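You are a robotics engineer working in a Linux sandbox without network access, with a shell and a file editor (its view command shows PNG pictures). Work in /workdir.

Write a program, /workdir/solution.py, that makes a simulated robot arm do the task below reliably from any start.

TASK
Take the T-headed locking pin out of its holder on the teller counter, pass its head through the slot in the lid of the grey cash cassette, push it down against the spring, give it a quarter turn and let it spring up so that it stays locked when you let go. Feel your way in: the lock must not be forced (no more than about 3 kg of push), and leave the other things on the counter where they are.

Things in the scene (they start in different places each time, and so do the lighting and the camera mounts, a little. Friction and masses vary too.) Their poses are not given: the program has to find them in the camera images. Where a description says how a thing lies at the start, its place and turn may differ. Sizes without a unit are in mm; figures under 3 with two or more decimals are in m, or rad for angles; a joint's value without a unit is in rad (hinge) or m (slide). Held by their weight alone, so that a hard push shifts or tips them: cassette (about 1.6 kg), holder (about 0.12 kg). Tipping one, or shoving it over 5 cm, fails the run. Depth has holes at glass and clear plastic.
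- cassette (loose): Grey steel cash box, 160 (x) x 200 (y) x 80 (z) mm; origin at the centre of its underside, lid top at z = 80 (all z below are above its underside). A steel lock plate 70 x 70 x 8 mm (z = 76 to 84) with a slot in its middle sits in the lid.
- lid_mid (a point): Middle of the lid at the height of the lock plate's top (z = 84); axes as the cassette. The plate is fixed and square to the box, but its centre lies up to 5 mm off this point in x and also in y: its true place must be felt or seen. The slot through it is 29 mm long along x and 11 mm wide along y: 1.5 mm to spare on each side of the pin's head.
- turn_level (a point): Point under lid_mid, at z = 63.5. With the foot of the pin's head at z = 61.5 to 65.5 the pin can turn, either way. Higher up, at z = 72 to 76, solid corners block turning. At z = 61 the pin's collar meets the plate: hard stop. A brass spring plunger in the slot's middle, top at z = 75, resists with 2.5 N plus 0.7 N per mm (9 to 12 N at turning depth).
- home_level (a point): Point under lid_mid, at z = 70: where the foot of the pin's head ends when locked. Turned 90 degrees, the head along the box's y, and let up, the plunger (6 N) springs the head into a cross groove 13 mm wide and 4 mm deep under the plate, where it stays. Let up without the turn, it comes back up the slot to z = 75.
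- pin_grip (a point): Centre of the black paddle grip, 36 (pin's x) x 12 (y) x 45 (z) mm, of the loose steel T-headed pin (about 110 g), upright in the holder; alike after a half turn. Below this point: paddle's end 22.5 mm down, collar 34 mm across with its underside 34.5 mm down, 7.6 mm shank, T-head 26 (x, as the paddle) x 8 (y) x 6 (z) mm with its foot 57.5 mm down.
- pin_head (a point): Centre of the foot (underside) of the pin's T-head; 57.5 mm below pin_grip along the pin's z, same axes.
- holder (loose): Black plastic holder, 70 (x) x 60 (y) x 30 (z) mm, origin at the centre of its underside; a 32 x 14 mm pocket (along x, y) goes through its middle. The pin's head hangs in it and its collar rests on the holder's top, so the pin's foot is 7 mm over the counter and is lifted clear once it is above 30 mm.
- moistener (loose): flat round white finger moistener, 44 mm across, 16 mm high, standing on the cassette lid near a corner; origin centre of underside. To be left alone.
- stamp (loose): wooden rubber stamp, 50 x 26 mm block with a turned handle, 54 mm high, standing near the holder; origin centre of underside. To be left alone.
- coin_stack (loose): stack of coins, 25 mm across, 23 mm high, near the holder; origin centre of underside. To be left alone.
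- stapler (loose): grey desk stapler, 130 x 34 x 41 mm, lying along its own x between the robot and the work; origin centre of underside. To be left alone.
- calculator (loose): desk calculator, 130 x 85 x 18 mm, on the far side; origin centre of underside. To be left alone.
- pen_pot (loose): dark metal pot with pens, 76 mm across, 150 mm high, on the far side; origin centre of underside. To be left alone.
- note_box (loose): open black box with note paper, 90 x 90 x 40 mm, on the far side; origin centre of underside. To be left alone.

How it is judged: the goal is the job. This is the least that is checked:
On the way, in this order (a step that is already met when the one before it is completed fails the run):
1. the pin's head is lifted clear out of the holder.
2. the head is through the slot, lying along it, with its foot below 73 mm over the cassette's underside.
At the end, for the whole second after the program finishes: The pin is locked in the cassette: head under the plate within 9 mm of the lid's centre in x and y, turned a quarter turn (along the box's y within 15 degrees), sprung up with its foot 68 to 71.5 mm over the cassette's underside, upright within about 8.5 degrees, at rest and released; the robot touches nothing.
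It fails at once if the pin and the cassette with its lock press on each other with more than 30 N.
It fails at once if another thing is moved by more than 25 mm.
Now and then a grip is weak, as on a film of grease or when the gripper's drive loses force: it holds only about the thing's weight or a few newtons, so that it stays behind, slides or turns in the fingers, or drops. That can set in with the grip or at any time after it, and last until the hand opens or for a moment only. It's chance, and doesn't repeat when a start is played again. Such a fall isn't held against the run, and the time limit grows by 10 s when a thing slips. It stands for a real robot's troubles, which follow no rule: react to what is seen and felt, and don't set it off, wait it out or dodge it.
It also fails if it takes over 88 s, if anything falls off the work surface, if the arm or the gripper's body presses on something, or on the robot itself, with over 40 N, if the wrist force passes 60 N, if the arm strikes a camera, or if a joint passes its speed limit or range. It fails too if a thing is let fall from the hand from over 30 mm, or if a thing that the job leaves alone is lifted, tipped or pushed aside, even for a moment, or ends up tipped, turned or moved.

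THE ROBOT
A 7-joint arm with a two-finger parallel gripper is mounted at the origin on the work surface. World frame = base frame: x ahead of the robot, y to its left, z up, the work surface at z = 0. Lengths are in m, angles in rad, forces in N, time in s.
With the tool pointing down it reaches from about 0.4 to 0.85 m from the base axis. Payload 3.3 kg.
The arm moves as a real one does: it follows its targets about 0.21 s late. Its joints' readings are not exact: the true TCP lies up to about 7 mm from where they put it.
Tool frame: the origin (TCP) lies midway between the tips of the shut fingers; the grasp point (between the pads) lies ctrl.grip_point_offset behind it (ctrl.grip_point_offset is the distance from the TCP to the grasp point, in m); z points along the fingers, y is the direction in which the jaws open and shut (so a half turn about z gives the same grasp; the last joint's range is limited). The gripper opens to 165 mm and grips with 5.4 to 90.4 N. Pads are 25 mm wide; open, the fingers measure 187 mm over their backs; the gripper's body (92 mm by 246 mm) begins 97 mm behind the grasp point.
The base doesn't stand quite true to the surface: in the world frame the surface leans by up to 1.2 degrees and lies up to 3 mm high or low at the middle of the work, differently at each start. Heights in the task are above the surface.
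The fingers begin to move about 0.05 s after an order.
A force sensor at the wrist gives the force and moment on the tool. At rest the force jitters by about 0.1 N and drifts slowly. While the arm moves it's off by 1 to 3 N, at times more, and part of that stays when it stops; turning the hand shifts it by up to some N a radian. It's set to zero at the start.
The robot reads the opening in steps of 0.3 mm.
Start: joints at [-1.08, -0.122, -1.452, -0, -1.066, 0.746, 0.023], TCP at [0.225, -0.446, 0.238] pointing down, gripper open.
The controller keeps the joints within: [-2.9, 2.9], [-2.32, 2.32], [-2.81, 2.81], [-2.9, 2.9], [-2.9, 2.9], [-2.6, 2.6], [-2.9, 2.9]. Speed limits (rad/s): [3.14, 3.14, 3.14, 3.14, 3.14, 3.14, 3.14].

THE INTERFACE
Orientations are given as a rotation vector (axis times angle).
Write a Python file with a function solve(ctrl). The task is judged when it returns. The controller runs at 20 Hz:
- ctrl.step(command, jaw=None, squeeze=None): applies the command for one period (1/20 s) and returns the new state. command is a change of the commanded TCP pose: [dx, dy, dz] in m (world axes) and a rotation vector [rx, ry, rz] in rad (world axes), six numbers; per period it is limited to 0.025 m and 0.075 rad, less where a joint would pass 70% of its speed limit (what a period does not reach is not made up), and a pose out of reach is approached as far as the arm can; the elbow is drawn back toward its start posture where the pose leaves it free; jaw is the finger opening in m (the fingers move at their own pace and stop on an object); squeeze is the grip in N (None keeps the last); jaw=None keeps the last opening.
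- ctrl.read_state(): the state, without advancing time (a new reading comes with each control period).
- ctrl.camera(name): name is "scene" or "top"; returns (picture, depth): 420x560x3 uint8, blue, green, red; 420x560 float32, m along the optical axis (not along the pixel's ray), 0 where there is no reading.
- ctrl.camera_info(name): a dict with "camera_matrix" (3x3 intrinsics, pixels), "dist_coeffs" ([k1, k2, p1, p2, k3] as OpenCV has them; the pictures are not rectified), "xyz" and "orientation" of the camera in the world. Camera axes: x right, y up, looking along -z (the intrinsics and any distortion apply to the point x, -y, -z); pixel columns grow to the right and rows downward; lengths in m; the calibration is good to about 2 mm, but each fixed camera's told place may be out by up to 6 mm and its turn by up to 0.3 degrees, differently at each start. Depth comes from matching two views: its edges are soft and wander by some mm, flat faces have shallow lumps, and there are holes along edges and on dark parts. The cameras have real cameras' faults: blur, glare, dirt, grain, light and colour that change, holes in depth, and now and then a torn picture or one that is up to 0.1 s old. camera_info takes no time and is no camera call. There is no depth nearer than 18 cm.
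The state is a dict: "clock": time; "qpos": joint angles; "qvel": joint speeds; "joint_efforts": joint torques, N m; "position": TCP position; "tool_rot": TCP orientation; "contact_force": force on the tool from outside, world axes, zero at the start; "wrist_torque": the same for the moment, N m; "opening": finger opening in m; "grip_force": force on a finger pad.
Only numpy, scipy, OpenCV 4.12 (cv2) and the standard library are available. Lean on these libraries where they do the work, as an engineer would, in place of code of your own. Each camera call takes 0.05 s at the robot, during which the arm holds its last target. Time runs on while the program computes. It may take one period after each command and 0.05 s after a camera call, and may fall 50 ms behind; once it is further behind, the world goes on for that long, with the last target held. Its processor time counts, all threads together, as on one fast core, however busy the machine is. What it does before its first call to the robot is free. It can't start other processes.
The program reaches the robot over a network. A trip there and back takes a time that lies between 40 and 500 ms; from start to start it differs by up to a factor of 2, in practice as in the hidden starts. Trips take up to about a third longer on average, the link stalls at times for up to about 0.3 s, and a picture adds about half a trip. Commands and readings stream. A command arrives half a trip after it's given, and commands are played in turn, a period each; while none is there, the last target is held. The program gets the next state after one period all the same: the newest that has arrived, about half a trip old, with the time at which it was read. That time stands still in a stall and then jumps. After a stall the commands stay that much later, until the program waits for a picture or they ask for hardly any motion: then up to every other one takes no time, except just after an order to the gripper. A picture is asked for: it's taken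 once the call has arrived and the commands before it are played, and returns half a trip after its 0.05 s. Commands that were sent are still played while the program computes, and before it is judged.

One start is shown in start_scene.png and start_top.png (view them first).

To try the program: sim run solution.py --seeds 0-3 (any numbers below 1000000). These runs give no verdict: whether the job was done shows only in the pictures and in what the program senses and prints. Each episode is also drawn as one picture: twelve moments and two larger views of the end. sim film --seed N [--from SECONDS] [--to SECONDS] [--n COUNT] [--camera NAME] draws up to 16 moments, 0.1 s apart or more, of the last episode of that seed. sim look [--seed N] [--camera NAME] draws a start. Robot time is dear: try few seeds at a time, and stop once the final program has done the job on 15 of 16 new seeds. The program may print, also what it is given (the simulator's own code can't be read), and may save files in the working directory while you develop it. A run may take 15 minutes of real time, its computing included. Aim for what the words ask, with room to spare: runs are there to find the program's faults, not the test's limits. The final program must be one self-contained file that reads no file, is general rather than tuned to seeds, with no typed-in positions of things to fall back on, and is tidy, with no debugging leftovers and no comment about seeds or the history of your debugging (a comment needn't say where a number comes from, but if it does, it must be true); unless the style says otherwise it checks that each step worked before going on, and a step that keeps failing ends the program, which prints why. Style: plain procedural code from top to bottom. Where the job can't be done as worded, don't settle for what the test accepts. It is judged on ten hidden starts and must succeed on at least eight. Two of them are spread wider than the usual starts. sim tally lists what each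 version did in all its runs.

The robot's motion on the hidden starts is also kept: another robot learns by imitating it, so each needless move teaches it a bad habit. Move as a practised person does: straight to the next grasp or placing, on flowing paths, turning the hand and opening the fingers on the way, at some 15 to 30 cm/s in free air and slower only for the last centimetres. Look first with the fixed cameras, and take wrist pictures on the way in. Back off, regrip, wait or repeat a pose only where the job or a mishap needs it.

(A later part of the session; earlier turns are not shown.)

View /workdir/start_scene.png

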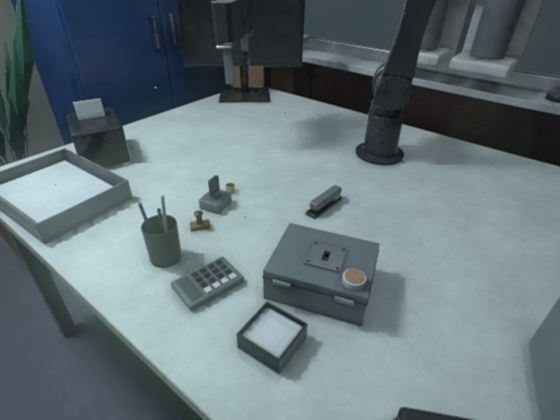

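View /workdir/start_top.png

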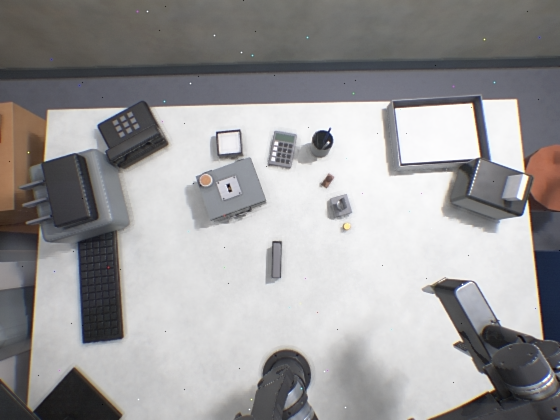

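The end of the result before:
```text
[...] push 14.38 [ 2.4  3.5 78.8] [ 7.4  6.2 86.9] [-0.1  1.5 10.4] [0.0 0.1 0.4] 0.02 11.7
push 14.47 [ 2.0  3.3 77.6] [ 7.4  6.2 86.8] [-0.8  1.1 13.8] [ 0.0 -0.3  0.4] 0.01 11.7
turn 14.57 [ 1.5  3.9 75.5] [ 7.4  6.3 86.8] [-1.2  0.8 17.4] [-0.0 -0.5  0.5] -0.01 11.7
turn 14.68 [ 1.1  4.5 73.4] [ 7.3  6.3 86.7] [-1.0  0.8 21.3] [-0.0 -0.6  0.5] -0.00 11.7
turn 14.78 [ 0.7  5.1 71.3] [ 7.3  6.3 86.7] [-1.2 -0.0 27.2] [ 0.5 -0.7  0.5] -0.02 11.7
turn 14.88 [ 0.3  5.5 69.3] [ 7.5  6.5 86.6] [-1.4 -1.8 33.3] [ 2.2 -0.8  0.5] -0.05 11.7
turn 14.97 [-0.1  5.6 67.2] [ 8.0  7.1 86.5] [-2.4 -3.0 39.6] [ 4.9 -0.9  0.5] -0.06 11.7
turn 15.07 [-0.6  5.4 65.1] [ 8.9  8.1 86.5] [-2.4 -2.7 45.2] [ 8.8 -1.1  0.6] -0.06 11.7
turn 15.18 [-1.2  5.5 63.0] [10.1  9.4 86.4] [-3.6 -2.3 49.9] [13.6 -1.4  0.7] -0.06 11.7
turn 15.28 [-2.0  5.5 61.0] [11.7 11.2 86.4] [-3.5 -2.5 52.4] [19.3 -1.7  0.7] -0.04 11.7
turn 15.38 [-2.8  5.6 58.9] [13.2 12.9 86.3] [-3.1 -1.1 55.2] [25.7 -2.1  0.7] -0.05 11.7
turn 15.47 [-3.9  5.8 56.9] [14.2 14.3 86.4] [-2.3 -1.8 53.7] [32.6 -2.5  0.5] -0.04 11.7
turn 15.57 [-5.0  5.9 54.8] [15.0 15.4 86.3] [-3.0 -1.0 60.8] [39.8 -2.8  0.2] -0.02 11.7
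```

```bash
cd /workdir; cat > solution.py <<'E'
"""Take the T-headed pin from its holder and lock it into the cash cassette."""
import cv2
import numpy as np
from scipy import ndimage
from scipy.optimize import least_squares
from scipy.spatial.transform import Rotation as Rot
from scipy.special import expit

cv2.setNumThreads(1)

DT = 0.05
MM = 1e-3
UP = np.array([0.0, 0.0, 1.0])
POINT_DOWN = Rot.from_rotvec([0.0, np.pi, 0.0])

GRIP_HEIGHT = 55.0            # TCP over the counter when taking the pin, mm
REACH = GRIP_HEIGHT - 7.0     # from the TCP to the pin's foot, mm
SQUEEZE = 70.0
PLATE_TOP = 84.0
TURN_LEVEL = 63.5
HOME_LEVEL = 70.0
LEAN = np.radians([10.0, -10.0])   # about y and x: the head's +x +y corner is lowest
LANDING = np.array([-9.0, -10.0])  # foot relative to the slot at touchdown, mm


class StepFailed(Exception):
    """A step did not have the effect it should have."""


# ---------------------------------------------------------------- seeing

def rectangle(sx, sy, z):
    return np.array([[-sx, -sy, 2 * z], [sx, -sy, 2 * z], [sx, sy, 2 * z], [-sx, sy, 2 * z]]) / 2


def disc(diameter, z, x=0.0, y=0.0, corners=8):
    a = np.arange(corners) * 2 * np.pi / corners
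    return np.c_[x + diameter / 2 * np.cos(a), y + diameter / 2 * np.sin(a), np.full(corners, z)]


def block(sx, sy, z0, z1):
    low, high = rectangle(sx, sy, z0), rectangle(sx, sy, z1)
    return [np.array([low[i - 1], low[i], high[i], high[i - 1]]) for i in range(4)] + [high]


# Faces in mm, anticlockwise from outside; later ones hide earlier ones.
HOLDER_FACES = block(70, 60, 0, 30) + [disc(34, 34)] + block(36, 12, 42, 87)
PLATE_FACES = (block(70, 70, 80, 84) + [disc(5.5, 84, x, y) for x in (-28, 28) for y in (-28, 28)]
               + [rectangle(29, 11, 84), disc(8, 75)])


def half_turn(angle):
    return (angle + np.pi / 2) % np.pi - np.pi / 2


def camera_model(ctrl, name):
    info = ctrl.camera_info(name)
    matrix, distortion = info["camera_matrix"], info["dist_coeffs"]
    pixels = np.dstack(np.meshgrid(np.arange(560.0), np.arange(420.0)))
    ideal = cv2.undistortPoints(pixels.reshape(-1, 1, 2), matrix, distortion).reshape(pixels.shape)
    axes = Rot.from_rotvec(info["orientation"]).as_matrix() * [1, -1, -1]
    return dict(name=name, matrix=matrix, distortion=distortion, axes=axes, xyz=np.array(info["xyz"]),
                rays=np.dstack([ideal, np.ones(ideal.shape[:2])]) @ axes.T)


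def project(camera, points):
    local = (points - camera["xyz"]) @ camera["axes"]
    return cv2.projectPoints(local, np.zeros(3), np.zeros(3), camera["matrix"], camera["distortion"])[0][:, 0]


def fit_counter(points):
    """The counter's plane as (a, b, c) with z = a x + b y + c."""
    p = points[::3, ::3].reshape(-1, 3)
    p = p[(p[:, 0] > 0.3) & (np.hypot(p[:, 0], p[:, 1]) < 0.85) & (abs(p[:, 1]) < 0.45) & (abs(p[:, 2]) < 0.03)]
    design = np.c_[p[:, :2], np.ones(len(p))]
    keep = np.ones(len(p), bool)
    for band in (0.012, 0.007, 0.005, 0.005):
        plane = np.linalg.lstsq(design[keep], p[keep, 2], rcond=None)[0]
        keep = abs(design @ plane - p[:, 2]) < band
    return plane


def take_view(ctrl, camera, count):
    """Merge a few pictures into a grey image, world points and heights over the counter."""
    pictures, depths = zip(*(ctrl.camera(camera["name"]) for _ in range(count)))
    greys = [cv2.cvtColor(p, cv2.COLOR_BGR2GRAY).astype(np.float32) for p in pictures]
    grey = np.median([g * (128 / g.mean()) for g in greys], axis=0)
    readings = np.count_nonzero(depths, axis=0)
    depth = np.sum(depths, axis=0) / np.where(readings > 0, readings, np.nan)
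    points = camera["xyz"] + camera["rays"] * depth[..., None]
    plane = fit_counter(points)
    height = points[..., 2] - points[..., :2] @ plane[:2] - plane[2]
    return dict(camera=camera, grey=grey, points=points, plane=plane, height=height)


def frame_on(plane, pose):
    """Origin and axes of a thing standing on the plane at pose (x, y, yaw)."""
    origin = np.array([pose[0], pose[1], plane @ [pose[0], pose[1], 1.0]])
    return origin, Rot.from_rotvec([plane[1], -plane[0], 0.0]) * Rot.from_rotvec(UP * pose[2])


def tall_blobs(view):
    """Points and heights of each thing within reach that is taller than the stamp."""
    points, height = view["points"], view["height"]
    radius = np.hypot(points[..., 0], points[..., 1])
    near = (points[..., 0] > 0.25) & (radius < 0.95) & (abs(points[..., 1]) < 0.6)
    labels, _ = ndimage.label(ndimage.binary_closing(near & (height > 0.058)))
    for label, window in enumerate(ndimage.find_objects(labels), 1):
        inside = (labels[window] == label) & np.isfinite(height[window])
        if inside.sum() >= 6:
            yield points[window][inside, :2], height[window][inside]


def spot_cassette(view):
    """Rough (x, y, yaw) of the blob whose top is most like the lid."""
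    best, least = None, 0.08
    for xy, height in tall_blobs(view):
        lid = xy[abs(height - 0.083) < 0.012]
        if len(lid) < 600:
            continue
        centre, (a, b), angle = cv2.minAreaRect(lid.astype(np.float32))
        misfit = abs(min(a, b) - 0.16) + abs(max(a, b) - 0.2)
        if misfit < least:
            best, least = np.array([*centre, half_turn(np.radians(angle + 90 * (a > b)))]), misfit
    return best


def spot_pin(view):
    """Rough (x, y, yaw) of the small tall blob that has the holder's top around it."""
    best, most = None, 0.45
    for xy, height in tall_blobs(view):
        if len(xy) > 160 or height.max() > 0.11:
            continue
        centre = xy.mean(axis=0)
        distance = np.linalg.norm(view["points"][..., :2] - centre, axis=2)
        share = np.mean(abs(view["height"][(distance > 0.018) & (distance < 0.029)] - 0.03) < 0.01)
        if share > most:
            along = np.linalg.svd(xy - centre, full_matrices=False)[2][0]
            best, most = np.array([*centre, half_turn(np.arctan2(along[1], along[0]))]), share
    return best


def face_cover(corners, faces, pixels, blur):
    """How much of each pixel each visible face covers; corners are the faces' image points."""
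    free, cover = np.ones(len(pixels)), []
    for polygon in np.split(corners, np.cumsum([len(f) for f in faces])[:-1])[::-1]:
        edge = np.roll(polygon, -1, axis=0) - polygon
        inward = np.c_[edge[:, 1], -edge[:, 0]]
        if (polygon * inward).sum() > -1:
            continue
        inward /= np.linalg.norm(inward, axis=1)[:, None]
        share = expit((pixels @ inward.T - (polygon * inward).sum(axis=1)) / blur).prod(axis=1)
        cover.append(share * free)
        free = free * (1 - share)
    return np.array(cover).T


def fit_faces(view, faces, guess, margin, spread):
    """Refine (x, y, yaw) so that the faces, each of one free shade, best explain the picture."""
    model = np.vstack(faces) * MM

    def pose_of(x):   # x is in mm and about degrees, and starts off zero to size the first step
        return guess + (x - 2) * [MM, MM, 0.02]

    def corners_of(pose):
        origin, axes = frame_on(view["plane"], pose)
        return project(view["camera"], origin + axes.apply(model))

    hull = cv2.convexHull(corners_of(guess).round().astype(np.int32))
    mask = np.zeros(view["grey"].shape, np.uint8)
    cv2.fillConvexPoly(mask, hull, 1)
    cv2.polylines(mask, [hull], True, 1, 2 * margin)
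    pixels = np.argwhere(mask)[:, ::-1].astype(float)
    grey = view["grey"][mask > 0]
    background = np.c_[np.ones(len(pixels)), (pixels - pixels.mean(axis=0)) / 20]

    def residual(x, blur):
        design = np.c_[face_cover(corners_of(pose_of(x)), faces, pixels, blur), background]
        shades = np.linalg.solve(design.T @ design + 0.01 * np.eye(design.shape[1]), design.T @ grey)
        return design @ shades - grey

    starts = [2.0 + spread * np.array([i, j, 0]) for i in (-1, 0, 1) for j in (-1, 0, 1)]
    x = min(starts, key=lambda start: np.sum(residual(start, 1.0) ** 2))
    for blur in (0.9, 0.4):
        x = least_squares(residual, x, args=(blur,), loss="soft_l1", f_scale=0.25 * grey.std(),
                          max_nfev=10, xtol=1e-2, ftol=1e-3).x
    return pose_of(x)


def survey(ctrl, cameras):
    """Frames of the holder and of the slot, each averaged over both cameras."""
    for _ in range(3):
        top, scene = take_view(ctrl, cameras["top"], 3), take_view(ctrl, cameras["scene"], 2)
        cassette, pin = spot_cassette(top), spot_pin(top)
        if cassette is not None and pin is not None:
            break
    else:
        raise StepFailed("the cassette and the pin in its holder were not both seen")
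    slot_top = fit_faces(top, PLATE_FACES, cassette, 3, 6)
    slot_scene = fit_faces(scene, PLATE_FACES, slot_top, 4, 8)
    pin_scene = fit_faces(scene, HOLDER_FACES, pin, 5, 8)
    plane = (top["plane"] + scene["plane"]) / 2
    return (frame_on(plane, [*(pin[:2] + pin_scene[:2]) / 2, pin_scene[2]]),
            frame_on(plane, [*(slot_top[:2] + slot_scene[:2]) / 2, slot_top[2]]))


# ---------------------------------------------------------------- moving

def send(arm, position, rotation, **grip):
    """Command a TCP pose for one period."""
    change = np.r_[position - arm["position"], (rotation * arm["rotation"].inv()).as_rotvec()]
    state = arm["ctrl"].step(change, **grip)
    arm.update(position=position, rotation=rotation, fresh=state["clock"] > arm["state"]["clock"], state=state)


def hold(arm, seconds, **grip):
    """Keep the pose; returns the wrist force of the last few periods."""
    forces = []
    for _ in range(round(seconds / DT)):
        send(arm, arm["position"], arm["rotation"], **grip)
        forces.append(arm["state"]["contact_force"])
    return np.mean(forces[-4:], axis=0)


def travel(arm, points, speeds, rotation, turn_between=(0, 1), **grip):
    """Follow a polyline with rounded corners, turning the hand between two of its points."""
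    points = np.vstack([arm["position"], *points])
    start = arm["rotation"]
    turn = (rotation * start.inv()).as_rotvec()
    seconds = np.linalg.norm(np.diff(points, axis=0), axis=1) / speeds
    turning = slice(*turn_between)
    seconds[turning] *= max(1.0, np.linalg.norm(turn) / 1.1 / seconds[turning].sum())
    knots = np.r_[0, np.cumsum(seconds)]
    window = np.hanning(13)[1:-1]
    times = np.arange(2 - len(window), knots[-1] / DT + len(window)) * DT
    tracks = [np.interp(times, knots, axis) for axis in points.T]
    tracks.append(np.interp(times, knots[list(turn_between)], [0, 1]))
    for row in np.transpose([np.convolve(t, window / window.sum(), "valid") for t in tracks]):
        send(arm, row[:3], Rot.from_rotvec(turn * row[3]) * start, **grip)


def point_in(frame, xyz):
    return frame[0] + frame[1].apply(np.array(xyz, float) * MM)


def ease(share):
    share = min(share, 1.0)
    return share * share * (3 - 2 * share)


# ---------------------------------------------------------------- feeling
# `pin` holds the commanded foot (mm), lean and turn in the slot's frame, and what is felt there.

def hand_pose(pin):
    axes = pin["slot"][1] * Rot.from_euler("ZYX", [pin["turn"], *pin["lean"]])
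    return point_in(pin["slot"], pin["target"]) + axes.apply(UP) * REACH * MM, axes * POINT_DOWN


def feel(arm, pin, velocity):
    """Move the foot for one period (mm/s), standing still while the link stalls."""
    if arm["fresh"]:
        pin["target"] = pin["target"] + np.array(velocity) * DT
    send(arm, *hand_pose(pin))
    state, (origin, axes) = arm["state"], pin["slot"]
    foot = state["position"] + Rot.from_rotvec(state["tool_rot"]).apply(UP) * REACH * MM
    pin["foot"] = axes.inv().apply(foot - origin) / MM
    pin["push"] = axes.inv().apply(state["contact_force"] - pin["zero"]) * [-1, -1, 1]
    if state["opening"] < 6 * MM:
        raise StepFailed("the pin has left the fingers")
    if np.linalg.norm(pin["push"]) > 20:
        raise StepFailed("the lock resists too much")


def ride(pin):
    """Vertical speed that keeps the head resting lightly on what is under it."""
    load = pin["push"][2]
    return np.clip(1.5 * (load - 2.5), -4, 0) + np.clip(0.5 * (load - 8), 0, 4)


def lean_on(pin, axis, force):
    """Sideways speed that keeps the pin leaning on a wall of the slot."""
    return np.clip(2.5 * (force - pin["push"][axis]), -8, 5)


def touch_down(arm, pin):
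    while pin["push"][2] < 1.3:
        feel(arm, pin, [0, 0, -7])
        if pin["target"][2] < 50:
            raise StepFailed("the lock plate was not felt")
    pin["target"][2] += 1.5


def slide_to_wall(arm, pin, axis, limit):
    """Slide the head along the slot's x or y until a wall stops it."""
    blocked = 0
    while blocked < 2:
        velocity = [0, lean_on(pin, 1, 1.0) / 2, ride(pin)]
        velocity[axis] = 7
        feel(arm, pin, velocity)
        blocked = blocked + 1 if pin["push"][axis] > 1.1 + 0.3 * max(pin["push"][2], 0) else 0
        if pin["target"][axis] > limit:
            raise StepFailed("the slot's wall was not felt")
    pin["target"][axis] -= 2.0


def straighten(arm, pin):
    steps = 18
    for i in range(1, steps + 5):
        pin["lean"] = LEAN * (1 - ease(i / steps))
        feel(arm, pin, [lean_on(pin, 0, 1.2), lean_on(pin, 1, 1.2), ride(pin)])


def spring_level(force):
    """Height of the foot (mm) at which the plunger pushes back with this force."""
    return 75.0 - (force - 2.5) / 0.7


def press(arm, pin):
    """Push down to the turning level, using the plunger's force as the depth gauge."""
    trace = []
    while spring_level(pin["push"][2]) > TURN_LEVEL + 0.6:
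        to_go = spring_level(pin["push"][2]) - TURN_LEVEL
        along = lean_on(pin, 0, 1.2) if pin["middle"] is None else pin["middle"] - pin["foot"][0]
        feel(arm, pin, [along, lean_on(pin, 1, 1.5), -np.clip(1.7 * to_go, 2, 9)])
        if pin["push"][2] > 4.5:
            trace.append((pin["foot"][2], spring_level(pin["push"][2])))
            if pin["middle"] is None:
                pin["middle"] = pin["foot"][0] - 1.5
        if pin["target"][2] < 20:
            raise StepFailed("the plunger was not felt")
    feet, levels = np.transpose(trace)
    pin["bias"] = np.median((feet - levels)[-8:])
    return np.ptp(feet)


def hold_level(pin):
    if pin["push"][2] > 14:
        return 3.0
    return np.clip(1.5 * (TURN_LEVEL + pin["bias"] - pin["foot"][2]), -2, 3)


def quarter_turn(arm, pin):
    """Turn with the shank against the slot's side, which shows how far it is off the hand's axis."""
    sense = 1 if arm["state"]["qpos"][6] > 0 else -1
    side, steps = pin["foot"][1], 36
    for i in range(1, steps + 9):
        pin["turn"] = sense * np.pi / 2 * ease(i / steps)
        feel(arm, pin, [pin["middle"] - pin["foot"][0], lean_on(pin, 1, 2.8), hold_level(pin)])
    pin["middle"] -= sense * (pin["foot"][1] - side)


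def centre(arm, pin):
    for _ in range(40):
        error = pin["middle"] - pin["foot"][0]
        feel(arm, pin, [np.clip(3 * error, -6, 6), lean_on(pin, 1, 0.3), hold_level(pin)])
        if abs(error) < 0.7:
            break


def let_up(arm, pin):
    """Rise with the spring until the plate takes its force; returns the foot's height then."""
    level = TURN_LEVEL
    while pin["push"][2] > 2.0 and level < 74:
        feel(arm, pin, [pin["middle"] - pin["foot"][0], lean_on(pin, 1, 0.0), 6 if level < 67 else 3])
        level = pin["foot"][2] - pin["bias"]
    pin["target"][2] -= 1.0
    return level


def solve(ctrl):
    cameras = {name: camera_model(ctrl, name) for name in ("top", "scene")}
    holder, slot = survey(ctrl, cameras)
    state = ctrl.read_state()
    arm = dict(ctrl=ctrl, state=state, position=state["position"], rotation=Rot.from_rotvec(state["tool_rot"]))
    travel(arm, [point_in(holder, [0, 0, GRIP_HEIGHT + h]) for h in (95, 30, 0)], [0.3, 0.17, 0.09],
           holder[1] * POINT_DOWN, jaw=0.05)
    hold(arm, 0.15)
    hold(arm, 0.55, jaw=0.0, squeeze=SQUEEZE)
    pin = dict(slot=slot, target=np.r_[LANDING, PLATE_TOP + 10], lean=LEAN, turn=0.0, push=np.zeros(3), middle=None)
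    position, rotation = hand_pose(pin)
    travel(arm, [point_in(holder, [0, 0, GRIP_HEIGHT + h]) for h in (45, 115)] + [position + 0.028 * UP, position],
           [0.12, 0.22, 0.28, 0.07], rotation, (1, 3))
    pin["zero"] = hold(arm, 0.35)
    try:
        touch_down(arm, pin)
        slide_to_wall(arm, pin, 1, 20)
        slide_to_wall(arm, pin, 0, 20)
        straighten(arm, pin)
        stroke = press(arm, pin)
        print("stroke", stroke)
        if stroke < 4:
            raise StepFailed("the head did not go through the slot")
        m = pin["middle"]
        quarter_turn(arm, pin)
        print("e", pin["middle"] - m)
        centre(arm, pin)
        print("level", let_up(arm, pin))
    except StepFailed as e:
        print(e)
        return
    hold(arm, 0.35, jaw=0.035)
    travel(arm, [arm["position"] + 0.07 * UP], [0.16], arm["rotation"])
E
cat > wrap.py <<'E'

import pickle as _pk, sys as _sys
_LOG=[]; _SHOTS=[]; _feel=feel; _solve=solve; _send=send
def send(arm,*a,**k):
    _send(arm,*a,**k); f=_sys._getframe(1); names=[]
    while f and f.f_code.co_name!='solve': names.append(f.f_code.co_name); f=f.f_back
    names=[n for n in names if n not in('feel',)]
    _LOG.append(dict(tag='/'.join(names[::-1][-2:]),state=arm['state'],cmd=arm['position']))
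def feel(arm,pin,v):
    try: _feel(arm,pin,v)
    finally: _LOG[-1].update({k:np.copy(pin[k]) for k in('target','foot','push','turn','lean')})
class _Proxy:
    def __init__(s,c): s.c=c
    def __getattr__(s,n): return getattr(s.c,n)
    def camera(s,n):
        r=s.c.camera(n); _SHOTS.append((n,r,s.c.read_state())); return r
def solve(ctrl):
    info={n:ctrl.camera_info(n) for n in('top','scene')}; key='%04d'%(info['top']['xyz'][0]*1e6%10000)
    print('key',key)
    try: _solve(_Proxy(ctrl))
    finally: _pk.dump(dict(log=_LOG,shots=_SHOTS,info=info),open('data/r_%s.pkl'%key,'wb'))
E
cat > show.py <<'E'
import pickle,sys,numpy as np
np.set_printoptions(suppress=True,linewidth=200,precision=1,floatmode='fixed')
r=pickle.load(open('data/r_%s.pkl'%sys.argv[1],'rb')); t0=float(sys.argv[3]) if len(sys.argv)>3 else 0; t1=float(sys.argv[4]) if len(sys.argv)>4 else 999
for l in r['log'][::int(sys.argv[2])]:
    s=l['state']
    if not t0<=s['clock']<=t1: continue
    if 'foot' in l: print(l['tag'].split('/')[-1][:8],'%.1f'%s['clock'],l['target'],l['foot'],l['push'],'%.0f %.1f %.0f'%(np.degrees(l['turn']),s['opening']*1000,s['grip_force']))
    elif t0: print(l['tag'],'%.1f'%s['clock'],s['position']*1000,s['contact_force'],'%.1f %.0f'%(s['opening']*1000,s['grip_force']))
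E
cat solution.py wrap.py > dev.py; sim run dev.py --seeds 0-3
```

```text
seed 0: ran (25.87 s, 0.26 s of it while the program computed)
  peaks (forces smoothed over 0.04 s; joint_speed as a share of its limit): {'wrist_N': 11.4, 'joint_speed': 0.41}
  printed:
    key 2037
    stroke 7.864492668746109
    e 5.949900993708408
    level 69.68758618751887
seed 1: ran (16.36 s, 0.23 s of it while the program computed)
  peaks (forces smoothed over 0.04 s; joint_speed as a share of its limit): {'wrist_N': 4.64, 'joint_speed': 0.22}
  printed:
    key 3613
    the slot's wall was not felt
seed 2: ran (25.62 s, 0.25 s of it while the program computed)
  peaks (forces smoothed over 0.04 s; joint_speed as a share of its limit): {'wrist_N': 11.51, 'joint_speed': 0.41}
  printed:
    key 0144
    stroke 8.730083437691448
    e 4.056593699395144
    level 69.12092942175096
seed 3: ran (26.35 s, 0.24 s of it while the program computed)
  peaks (forces smoothed over 0.04 s; joint_speed as a share of its limit): {'wrist_N': 10.08, 'joint_speed': 0.41}
  printed:
    key 4113
    stroke 8.853320851230777
    e 6.617889600643585
    level 70.41969874976013
seed 0 drawn, picture: /workdir/pics/film_26_0.png
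seed 1 drawn, picture: /workdir/pics/film_26_1.png
seed 2 drawn, picture: /workdir/pics/film_26_2.png
seed 3 drawn, picture: /workdir/pics/film_26_3.png
4 run
```

```bash
cd /workdir; python3 show.py 2037 3; echo; python3 show.py 3613 3 6
```

View /workdir/pics/film_26_0.png

View /workdir/pics/film_26_1.png

```text
touch_do 7.5 [ -9.0 -10.0  93.7] [ -9.1 -10.8  95.6] [-0.0 -0.1  0.0] 0 11.7 69
touch_do 7.7 [ -9.0 -10.0  92.6] [ -9.2 -10.8  95.3] [0.1 0.1 0.2] 0 11.7 69
touch_do 7.8 [ -9.0 -10.0  91.6] [ -9.2 -10.8  94.5] [ 0.0 -0.1  0.2] 0 11.7 69
touch_do 8.0 [ -9.0 -10.0  90.5] [ -9.3 -10.8  93.5] [0.0 0.1 0.1] 0 11.7 69
touch_do 8.1 [ -9.0 -10.0  89.5] [ -9.3 -10.8  92.5] [-0.0 -0.0  0.0] 0 11.7 69
touch_do 8.3 [ -9.0 -10.0  88.4] [ -9.3 -10.8  91.4] [ 0.0 -0.0  0.1] 0 11.7 69
touch_do 8.4 [ -9.0 -10.0  87.4] [ -9.3 -10.8  90.4] [0.2 0.3 0.3] 0 11.7 69
touch_do 8.6 [ -9.0 -10.0  86.3] [ -9.3 -10.8  89.3] [ 0.1 -0.1  0.1] 0 11.7 69
touch_do 8.7 [ -9.0 -10.0  85.3] [ -9.3 -10.8  88.3] [-0.1 -0.1  0.4] 0 11.7 69
touch_do 8.9 [ -9.0 -10.0  84.2] [ -9.3 -10.8  87.2] [0.2 0.0 0.1] 0 11.7 69
slide_to 9.0 [-9.0 -9.7 85.0] [ -9.3 -10.8  86.5] [0.1 0.1 3.3] 0 11.7 69
slide_to 9.2 [-9.0 -8.6 85.0] [ -9.3 -10.7  86.3] [0.2 0.3 5.1] 0 11.7 69
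slide_to 9.3 [-9.0 -7.6 85.0] [ -9.4 -10.6  86.1] [-0.5  0.5 10.2] 0 11.7 69
slide_to 9.4 [-9.0 -6.5 85.1] [ -9.4 -10.6  86.1] [-0.1  0.7 10.1] 0 11.7 69
slide_to 9.6 [-9.0 -5.5 85.3] [ -9.4 -10.5  86.1] [-0.2  0.9  9.2] 0 11.7 69
slide_to 9.8 [-9.0 -4.4 85.3] [ -9.4 -10.5  86.1] [-0.0  1.2  8.5] 0 11.7 69
slide_to 9.9 [-9.0 -3.4 85.4] [ -9.4 -10.4  86.2] [0.2 1.3 7.8] 0 11.7 69
slide_to 10.1 [-9.0 -2.3 85.4] [ -9.4 -10.3  86.2] [0.1 1.4 7.7] 0 11.7 69
slide_to 10.2 [-9.0 -1.3 85.4] [-9.3 -9.3 86.2] [0.4 1.4 7.6] 0 11.7 69
slide_to 10.4 [-9.0 -0.2 85.4] [-9.3 -8.2 86.2] [0.2 1.5 7.6] 0 11.7 69
slide_to 10.5 [-9.0  0.8 85.4] [-9.3 -7.2 86.2] [0.1 1.3 7.5] 0 11.7 69
slide_to 10.7 [-9.0  1.9 85.4] [-9.3 -6.1 86.2] [-0.1  1.3  7.8] 0 11.7 69
slide_to 10.8 [-9.0  2.9 85.4] [-8.4 -2.7 85.7] [-1.1 -2.0  5.1] 0 11.7 69
slide_to 11.0 [-9.0  4.0 85.4] [-9.6  0.2 85.3] [ 0.2 -0.5  2.9] 0 11.7 69
slide_to 11.1 [-9.0  5.0 85.3] [-9.7  1.6 85.2] [0.0 0.3 0.9] 0 11.7 69
slide_to 11.3 [-9.0  6.1 84.8] [-9.6  2.7 85.4] [ 0.3  0.4 -0.1] 0 11.7 69
slide_to 11.4 [-9.0  7.1 84.2] [-9.4  3.9 85.9] [ 0.2  0.1 -0.2] 0 11.7 69
slide_to 11.6 [-9.0  8.2 83.6] [-9.3  5.0 85.8] [ 0.2  0.1 -0.1] 0 11.7 69
slide_to 11.7 [-9.0  9.2 83.1] [-9.5  5.4 85.5] [-0.3  1.1  0.5] 0 11.7 69
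slide_to 11.9 [-8.7  7.9 82.7] [-9.5  5.5 85.0] [0.4 2.5 0.7] 0 11.7 69
slide_to 12.0 [-7.6  7.6 82.3] [-8.4  5.5 84.5] [0.3 3.1 0.6] 0 11.7 69
slide_to 12.2 [-6.6  7.2 81.9] [-7.7  5.4 84.4] [0.4 2.9 0.2] 0 11.7 69
slide_to 12.3 [-5.5  6.9 81.3] [-7.7  5.4 84.5] [0.4 2.8 0.3] 0 11.7 69
slide_to 12.5 [-4.5  6.4 80.9] [-7.5  5.9 84.4] [0.9 3.5 1.4] 0 11.7 69
slide_to 12.6 [-3.4  6.0 80.6] [-6.3  6.8 83.8] [0.8 3.0 1.5] 0 11.7 69
slide_to 12.8 [-2.4  5.6 80.4] [-5.2  6.6 83.0] [0.6 2.7 2.6] 0 11.7 69
slide_to 12.9 [-1.3  5.3 80.4] [-5.0  6.6 82.7] [0.4 2.7 4.8] 0 11.7 69
slide_to 13.1 [-0.3  5.1 80.4] [-3.6  6.4 82.3] [0.1 1.3 6.6] 0 11.7 69
slide_to 13.2 [ 0.8  5.0 80.4] [-2.3  6.2 82.0] [0.1 0.7 7.8] 0 11.7 69
slide_to 13.4 [ 1.8  5.1 80.4] [-1.4  6.1 81.6] [-0.0  0.4  9.3] 0 11.7 69
slide_to 13.5 [ 2.9  5.1 80.4] [ 0.2  6.1 80.0] [0.8 2.5 0.2] 0 11.7 69
slide_to 13.7 [ 3.9  4.9 79.9] [ 1.5  5.8 79.2] [-0.0  0.5 -0.1] 0 11.7 69
slide_to 13.8 [ 5.0  5.0 79.3] [ 1.5  5.8 80.2] [0.2 0.9 0.1] 0 11.7 69
slide_to 14.0 [ 6.0  5.1 78.8] [ 2.5  5.7 80.5] [0.5 0.3 0.7] 0 11.7 69
straight 14.1 [ 4.6  5.4 78.4] [ 3.0  4.8 80.5] [ 3.5 -0.6  0.8] 0 11.7 69
straight 14.3 [ 3.5  6.1 78.0] [ 3.9  4.3 80.2] [ 3.3 -0.2  1.0] 0 11.7 69
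straight 14.4 [ 2.7  6.5 77.7] [ 4.4  4.8 79.5] [ 3.4 -0.1  0.2] 0 11.7 69
straight 14.6 [ 2.1  7.0 77.3] [ 4.8  5.1 78.7] [ 2.0 -0.2 -0.2] 0 11.7 69
straight 14.7 [ 1.9  7.5 76.7] [ 4.7  5.7 78.7] [1.0 0.1 0.0] 0 11.7 69
straight 14.9 [ 2.0  7.9 76.1] [ 4.6  6.0 78.8] [ 0.2  1.1 -0.3] 0 11.7 69
straight 15.0 [ 2.4  8.0 75.5] [ 4.5  6.1 78.8] [-0.0  1.0  0.1] 0 11.7 69
straight 15.2 [ 2.7  8.2 75.0] [ 3.8  6.1 78.4] [0.3 0.1 0.1] 0 11.7 69
press 15.3 [ 3.1  8.7 73.7] [ 2.8  6.2 77.4] [ 0.2  0.2 -0.3] 0 11.7 69
press 15.5 [ 3.5  9.1 72.3] [ 2.6  6.3 76.1] [0.2 1.2 0.3] 0 11.7 69
press 15.6 [ 3.9  9.0 71.0] [ 2.7  6.4 75.2] [0.4 2.2 2.7] 0 11.7 69
press 15.8 [ 4.2  8.7 69.6] [ 3.8  6.4 74.6] [0.7 2.4 3.1] 0 11.7 69
press 15.9 [ 4.4  8.3 68.3] [ 4.8  6.5 73.8] [0.3 3.6 4.0] 0 11.7 69
press 16.1 [ 4.5  7.4 66.9] [ 4.8  6.6 72.3] [0.4 4.2 5.0] 0 11.7 69
press 16.2 [ 4.3  6.4 65.6] [ 4.9  6.9 70.6] [0.5 4.1 6.1] 0 11.7 69
press 16.4 [ 4.0  5.4 64.3] [ 4.9  6.8 69.0] [0.8 4.2 7.7] 0 11.7 69
press 16.5 [ 3.9  4.7 63.6] [ 4.8  6.7 67.1] [0.5 3.3 9.0] 0 11.7 69
press 16.7 [ 3.7  4.1 63.1] [ 4.8  6.7 65.9] [0.3 2.9 9.6] 0 11.7 69
press 16.8 [ 3.4  3.6 62.8] [ 4.8  6.7 65.2] [-0.2  2.4  9.9] 0 11.7 69
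quarter_ 17.0 [ 3.2  3.5 62.5] [ 4.8  6.6 64.9] [-0.6  2.0 10.3] 0 11.7 69
quarter_ 17.1 [ 3.0  3.8 62.5] [ 4.8  6.6 64.7] [-0.6  1.9 10.5] 3 11.7 69
quarter_ 17.3 [ 2.8  4.1 62.4] [ 4.7  6.5 64.5] [-0.4  2.1 10.3] 9 11.7 69
quarter_ 17.4 [ 2.5  4.2 62.4] [ 4.7  6.2 64.3] [0.2 3.5 9.8] 17 11.7 69
quarter_ 17.6 [ 2.3  3.9 62.5] [ 5.0  5.7 64.2] [ 1.2  4.5 10.5] 27 11.7 69
quarter_ 17.7 [ 2.0  3.1 62.5] [ 5.3  5.0 64.1] [ 0.5  7.3 10.6] 38 11.7 69
quarter_ 17.9 [ 1.7  1.9 62.6] [ 5.1  4.6 64.0] [-0.2  7.4 10.1] 49 11.7 69
quarter_ 18.0 [ 1.5  0.7 62.7] [ 4.9  3.8 64.1] [ 0.4  8.8 10.1] 60 11.7 69
quarter_ 18.2 [ 1.2 -0.5 62.8] [ 4.9  2.8 64.3] [ 0.1 10.3  9.2] 70 11.7 69
quarter_ 18.3 [ 1.0 -1.7 62.8] [ 4.9  2.0 64.4] [-0.8 10.0 10.5] 79 11.7 69
quarter_ 18.5 [ 0.8 -2.9 62.8] [ 4.7  1.4 64.6] [-1.1 10.7  9.1] 85 11.7 69
quarter_ 18.6 [ 0.6 -4.1 62.8] [ 4.5  1.1 64.8] [-0.9  9.9  9.0] 89 11.7 69
quarter_ 18.8 [ 0.4 -5.3 62.7] [ 4.3  0.8 64.9] [-1.6  9.6  9.8] 90 11.7 69
quarter_ 18.9 [ 0.2 -6.5 62.6] [ 4.0  0.7 65.0] [-2.5  9.1  8.9] 90 11.7 69
quarter_ 19.1 [ 0.1 -7.7 62.5] [ 3.7  0.7 65.0] [-2.4  9.6  9.1] 90 11.7 69
centre 19.2 [ 0.7 -8.9 62.4] [ 3.7  0.7 64.9] [-1.8  9.0  9.5] 90 11.7 69
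centre 19.4 [  1.6 -10.1  62.2] [ 3.8  0.5 65.0] [-1.6  8.0  9.2] 90 11.7 69
centre 19.5 [  2.5 -11.3  62.1] [ 3.7  0.4 65.0] [-2.0  7.8  9.1] 90 11.7 69
centre 19.7 [  3.4 -12.5  62.0] [ 3.8  0.2 65.0] [-1.3  6.8  9.1] 90 11.7 69
centre 19.8 [  4.3 -13.7  61.9] [ 3.9 -0.9 64.8] [-0.6  7.2  9.2] 90 11.7 69
centre 20.0 [  5.2 -14.9  61.8] [ 4.5 -2.3 64.6] [-0.3  7.4  9.5] 90 11.7 69
centre 20.1 [  6.1 -16.1  61.8] [ 4.9 -3.0 64.5] [0.7 6.1 9.6] 90 11.7 69
centre 20.3 [  7.0 -17.3  61.8] [ 5.3 -3.1 64.6] [1.4 5.0 9.5] 90 11.7 69
centre 20.4 [  7.9 -18.5  61.8] [ 6.1 -3.2 64.8] [1.5 3.5 9.2] 90 11.7 69
centre 20.6 [  8.8 -19.7  61.7] [ 7.0 -4.3 64.8] [1.5 3.9 9.6] 90 11.7 69
centre 20.7 [  9.7 -20.9  61.6] [ 7.9 -5.5 64.8] [1.6 4.0 9.3] 90 11.7 69
centre 20.9 [ 10.1 -22.1  61.5] [ 8.9 -6.6 64.8] [1.3 4.1 9.7] 90 11.7 69
let_up 21.0 [ 10.1 -23.3  62.4] [ 9.7 -7.7 64.8] [1.6 3.9 9.7] 90 11.7 69
let_up 21.2 [ 10.0 -24.5  63.3] [10.3 -8.9 64.9] [0.7 3.9 8.6] 90 11.7 69
let_up 21.3 [  9.8 -25.7  64.2] [10.6 -9.9 65.5] [0.3 3.7 8.2] 90 11.7 69
let_up 21.5 [  9.6 -26.9  65.1] [ 10.9 -10.8  66.3] [0.3 3.9 7.6] 90 11.7 69
let_up 21.6 [  9.3 -28.1  66.0] [ 11.1 -11.6  67.1] [-0.1  3.8  6.9] 90 11.7 69
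let_up 21.8 [  9.1 -29.3  66.9] [ 11.2 -12.4  67.9] [-0.4  3.5  6.6] 90 11.7 69
let_up 21.9 [  8.7 -30.5  67.5] [ 11.3 -13.5  68.7] [-1.1  3.9  6.5] 90 11.7 69
let_up 22.1 [  8.4 -31.7  68.0] [ 11.2 -14.7  69.5] [-1.7  3.2  5.7] 90 11.7 69
let_up 22.2 [  8.2 -32.9  68.4] [ 10.4 -19.6  69.7] [-1.7  4.4  6.0] 90 11.7 69
let_up 22.4 [  8.1 -34.1  68.9] [  9.0 -26.6  69.6] [-1.7  4.2  5.8] 90 11.7 69
let_up 22.5 [  8.2 -35.3  69.3] [  8.2 -31.2  69.7] [-1.6  4.3  5.5] 90 11.7 69
let_up 22.7 [  8.3 -36.5  69.8] [  8.0 -33.8  70.1] [-1.5  4.5  5.3] 90 11.7 69
let_up 22.8 [  8.5 -37.7  70.2] [  7.8 -35.8  70.5] [-1.4  3.9  5.0] 90 11.7 69
let_up 23.0 [  8.7 -38.9  70.7] [  7.7 -37.8  70.6] [-1.2  4.6  3.2] 90 11.7 69
let_up 23.1 [  9.0 -40.1  71.1] [  7.3 -40.5  70.6] [-1.6  5.5  2.1] 90 11.7 69

travel 6.0 [599.2 156.2  66.6] [ 1.6  3.4 -1.0] 12.0 30
travel 6.2 [600.5 155.8  86.3] [ 1.7  4.2 -1.4] 12.0 30
travel 6.3 [601.3 155.3 109.7] [ 1.3  4.1 -2.6] 12.0 30
travel 6.5 [602.3 151.5 139.4] [ 1.9  5.2 -1.1] 12.0 30
travel 6.6 [600.6 135.8 157.0] [ 2.2  5.8 -0.4] 12.0 30
travel 6.8 [597.4 104.8 164.6] [ 0.1  6.3 -1.9] 12.0 30
travel 6.9 [595.1  68.5 168.5] [ 0.2  6.2 -1.3] 12.0 30
travel 7.1 [589.8  27.4 169.1] [ 1.5  6.1 -0.2] 12.0 30
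travel 7.2 [585.2 -14.2 169.1] [ 1.0  5.3 -3.0] 12.0 30
travel 7.4 [580.4 -57.9 168.8] [ 0.4  5.8 -1.5] 12.0 30
travel 7.5 [575.6 -94.8 167.5] [ 0.3  3.5 -1.8] 12.0 30
travel 7.7 [ 571.5 -119.1  162.5] [ 0.9  4.4 -1.1] 12.0 30
travel 7.8 [ 570.2 -127.8  154.4] [ 0.6  6.9 -1.1] 12.0 30
travel 8.0 [ 569.5 -130.4  146.3] [ 1.0  6.4 -1.5] 12.0 30
hold 8.1 [ 569.2 -131.1  141.1] [ 1.2  6.7 -2.1] 12.0 30
hold 8.3 [ 569.1 -131.4  138.9] [ 0.8  6.7 -1.9] 12.0 30
touch_do 8.4 [ -9.0 -10.0  93.7] [-7.9 -9.8 95.6] [-0.1  0.0  0.1] 0 12.0 30
touch_do 8.6 [ -9.0 -10.0  92.6] [-8.0 -9.9 95.3] [0.0 0.2 0.1] 0 12.0 30
touch_do 8.7 [ -9.0 -10.0  91.6] [ -8.0 -10.0  94.6] [-0.1  0.2 -0.0] 0 12.0 30
touch_do 8.9 [ -9.0 -10.0  90.5] [ -8.1 -10.0  93.6] [0.2 0.2 0.2] 0 12.0 30
touch_do 9.0 [ -9.0 -10.0  89.5] [ -8.1 -10.0  92.6] [ 0.0  0.3 -0.0] 0 12.0 30
touch_do 9.2 [ -9.0 -10.0  88.4] [ -8.1 -10.0  91.6] [-0.1  0.3  0.2] 0 12.0 30
touch_do 9.3 [ -9.0 -10.0  87.4] [ -8.1 -10.0  90.6] [0.1 0.0 0.2] 0 12.0 30
touch_do 9.5 [ -9.0 -10.0  86.3] [ -8.1 -10.0  89.6] [0.0 0.2 0.1] 0 12.0 30
touch_do 9.6 [ -9.0 -10.0  85.3] [ -8.1 -10.1  88.5] [0.0 0.2 0.3] 0 12.0 30
touch_do 9.8 [ -9.0 -10.0  84.2] [ -8.1 -10.1  87.5] [0.0 0.1 0.4] 0 12.0 30
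touch_do 9.9 [ -9.0 -10.0  83.2] [ -8.1 -10.1  86.4] [0.1 0.0 0.1] 0 12.0 30
touch_do 10.1 [ -9.0 -10.0  82.1] [ -8.1 -10.1  85.5] [-0.1  0.1  1.7] 0 12.0 30
slide_to 10.2 [-9.0 -9.0 83.5] [ -7.3 -10.1  84.9] [-0.4  0.6  2.7] 0 12.0 30
slide_to 10.4 [-9.0 -7.9 83.5] [-7.1 -9.9 84.8] [-0.7  0.8  3.1] 0 12.0 30
slide_to 10.5 [-9.0 -6.9 83.5] [-7.3 -9.8 84.5] [-1.0  0.9  3.9] 0 12.0 30
slide_to 10.7 [-9.0 -5.8 83.5] [-7.8 -9.2 83.9] [-1.0  1.3  3.6] 0 12.0 30
slide_to 10.8 [-9.0 -4.8 83.5] [-8.3 -8.7 84.0] [-0.7  4.5  2.0] 0 12.0 30
slide_to 11.0 [-8.0 -7.4 83.3] [-8.6 -7.3 84.2] [-0.6  3.8  1.1] 0 12.0 30
slide_to 11.1 [-6.9 -7.9 83.0] [-8.6 -7.1 84.2] [-0.4  4.1  1.4] 0 12.0 30
slide_to 11.3 [-5.9 -8.5 82.7] [-8.6 -6.9 84.2] [-0.1  4.2  0.8] 0 12.0 30
slide_to 11.4 [-4.8 -9.0 82.4] [-7.3 -6.9 84.1] [0.4 3.0 1.0] 0 12.0 30
slide_to 11.6 [-3.8 -9.3 82.1] [-5.7 -7.1 83.6] [0.1 1.7 1.0] 0 12.0 30
slide_to 11.7 [-2.7 -9.4 81.7] [-4.3 -7.4 83.1] [-0.0  0.4  0.9] 0 12.0 30
slide_to 11.9 [-1.7 -9.2 81.4] [-2.8 -8.0 82.8] [0.1 0.1 0.9] 0 12.0 30
slide_to 12.0 [-0.6 -9.1 81.0] [-1.5 -8.3 82.5] [-0.2  0.5  0.7] 0 12.0 30
slide_to 12.2 [ 0.4 -9.0 80.5] [-0.5 -8.3 82.1] [ 0.2  0.2 -0.0] 0 12.0 30
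slide_to 12.3 [ 1.5 -8.8 79.9] [ 0.5 -8.5 81.8] [-0.1  0.4  0.0] 0 12.0 30
slide_to 12.5 [ 2.5 -8.7 79.4] [ 1.5 -8.7 81.5] [0.3 0.1 0.2] 0 12.0 30
slide_to 12.6 [ 3.6 -8.6 78.9] [ 2.1 -8.6 81.0] [0.6 0.1 0.5] 0 12.0 30
slide_to 12.8 [ 4.6 -8.4 78.4] [ 3.3 -8.6 80.5] [0.6 0.1 0.4] 0 12.0 30
slide_to 12.9 [ 5.7 -8.2 77.9] [ 4.5 -8.5 80.1] [0.3 0.3 0.4] 0 12.0 30
slide_to 13.1 [ 6.7 -8.1 77.4] [ 5.6 -8.4 79.6] [ 0.5 -0.0  0.2] 0 12.0 30
slide_to 13.2 [ 7.8 -7.9 76.9] [ 6.7 -8.3 79.1] [0.4 0.3 0.3] 0 12.0 30
slide_to 13.4 [ 8.8 -7.8 76.4] [ 7.7 -8.2 78.6] [ 0.4 -0.0  0.1] 0 12.0 30
slide_to 13.5 [ 9.9 -7.6 75.9] [ 8.7 -8.1 78.1] [0.5 0.1 0.3] 0 12.0 30
slide_to 13.7 [10.9 -7.5 75.4] [ 9.8 -8.0 77.6] [0.3 0.4 0.0] 0 12.0 30
slide_to 13.8 [12.0 -7.3 74.8] [10.8 -7.9 77.1] [ 0.2  0.4 -0.1] 0 12.0 30
slide_to 14.0 [13.0 -7.2 74.3] [12.0 -7.8 76.6] [0.4 0.3 0.3] 0 12.0 30
slide_to 14.1 [14.1 -7.1 73.7] [13.1 -7.7 76.1] [0.3 0.8 0.2] 0 12.0 30
slide_to 14.3 [15.1 -7.1 73.3] [14.3 -7.7 75.6] [0.4 1.3 0.6] 0 12.0 30
slide_to 14.4 [16.2 -7.2 72.9] [15.4 -7.7 75.2] [0.4 1.6 0.6] 0 12.0 30
slide_to 14.6 [17.2 -7.3 72.5] [16.5 -7.7 74.8] [0.5 1.8 0.9] 0 12.0 30
slide_to 14.7 [18.3 -7.5 72.1] [17.6 -7.7 74.3] [0.3 2.1 1.2] 0 12.0 30
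slide_to 14.9 [19.3 -7.8 71.8] [18.6 -7.7 73.9] [0.1 2.5 1.5] 0 12.0 30
```

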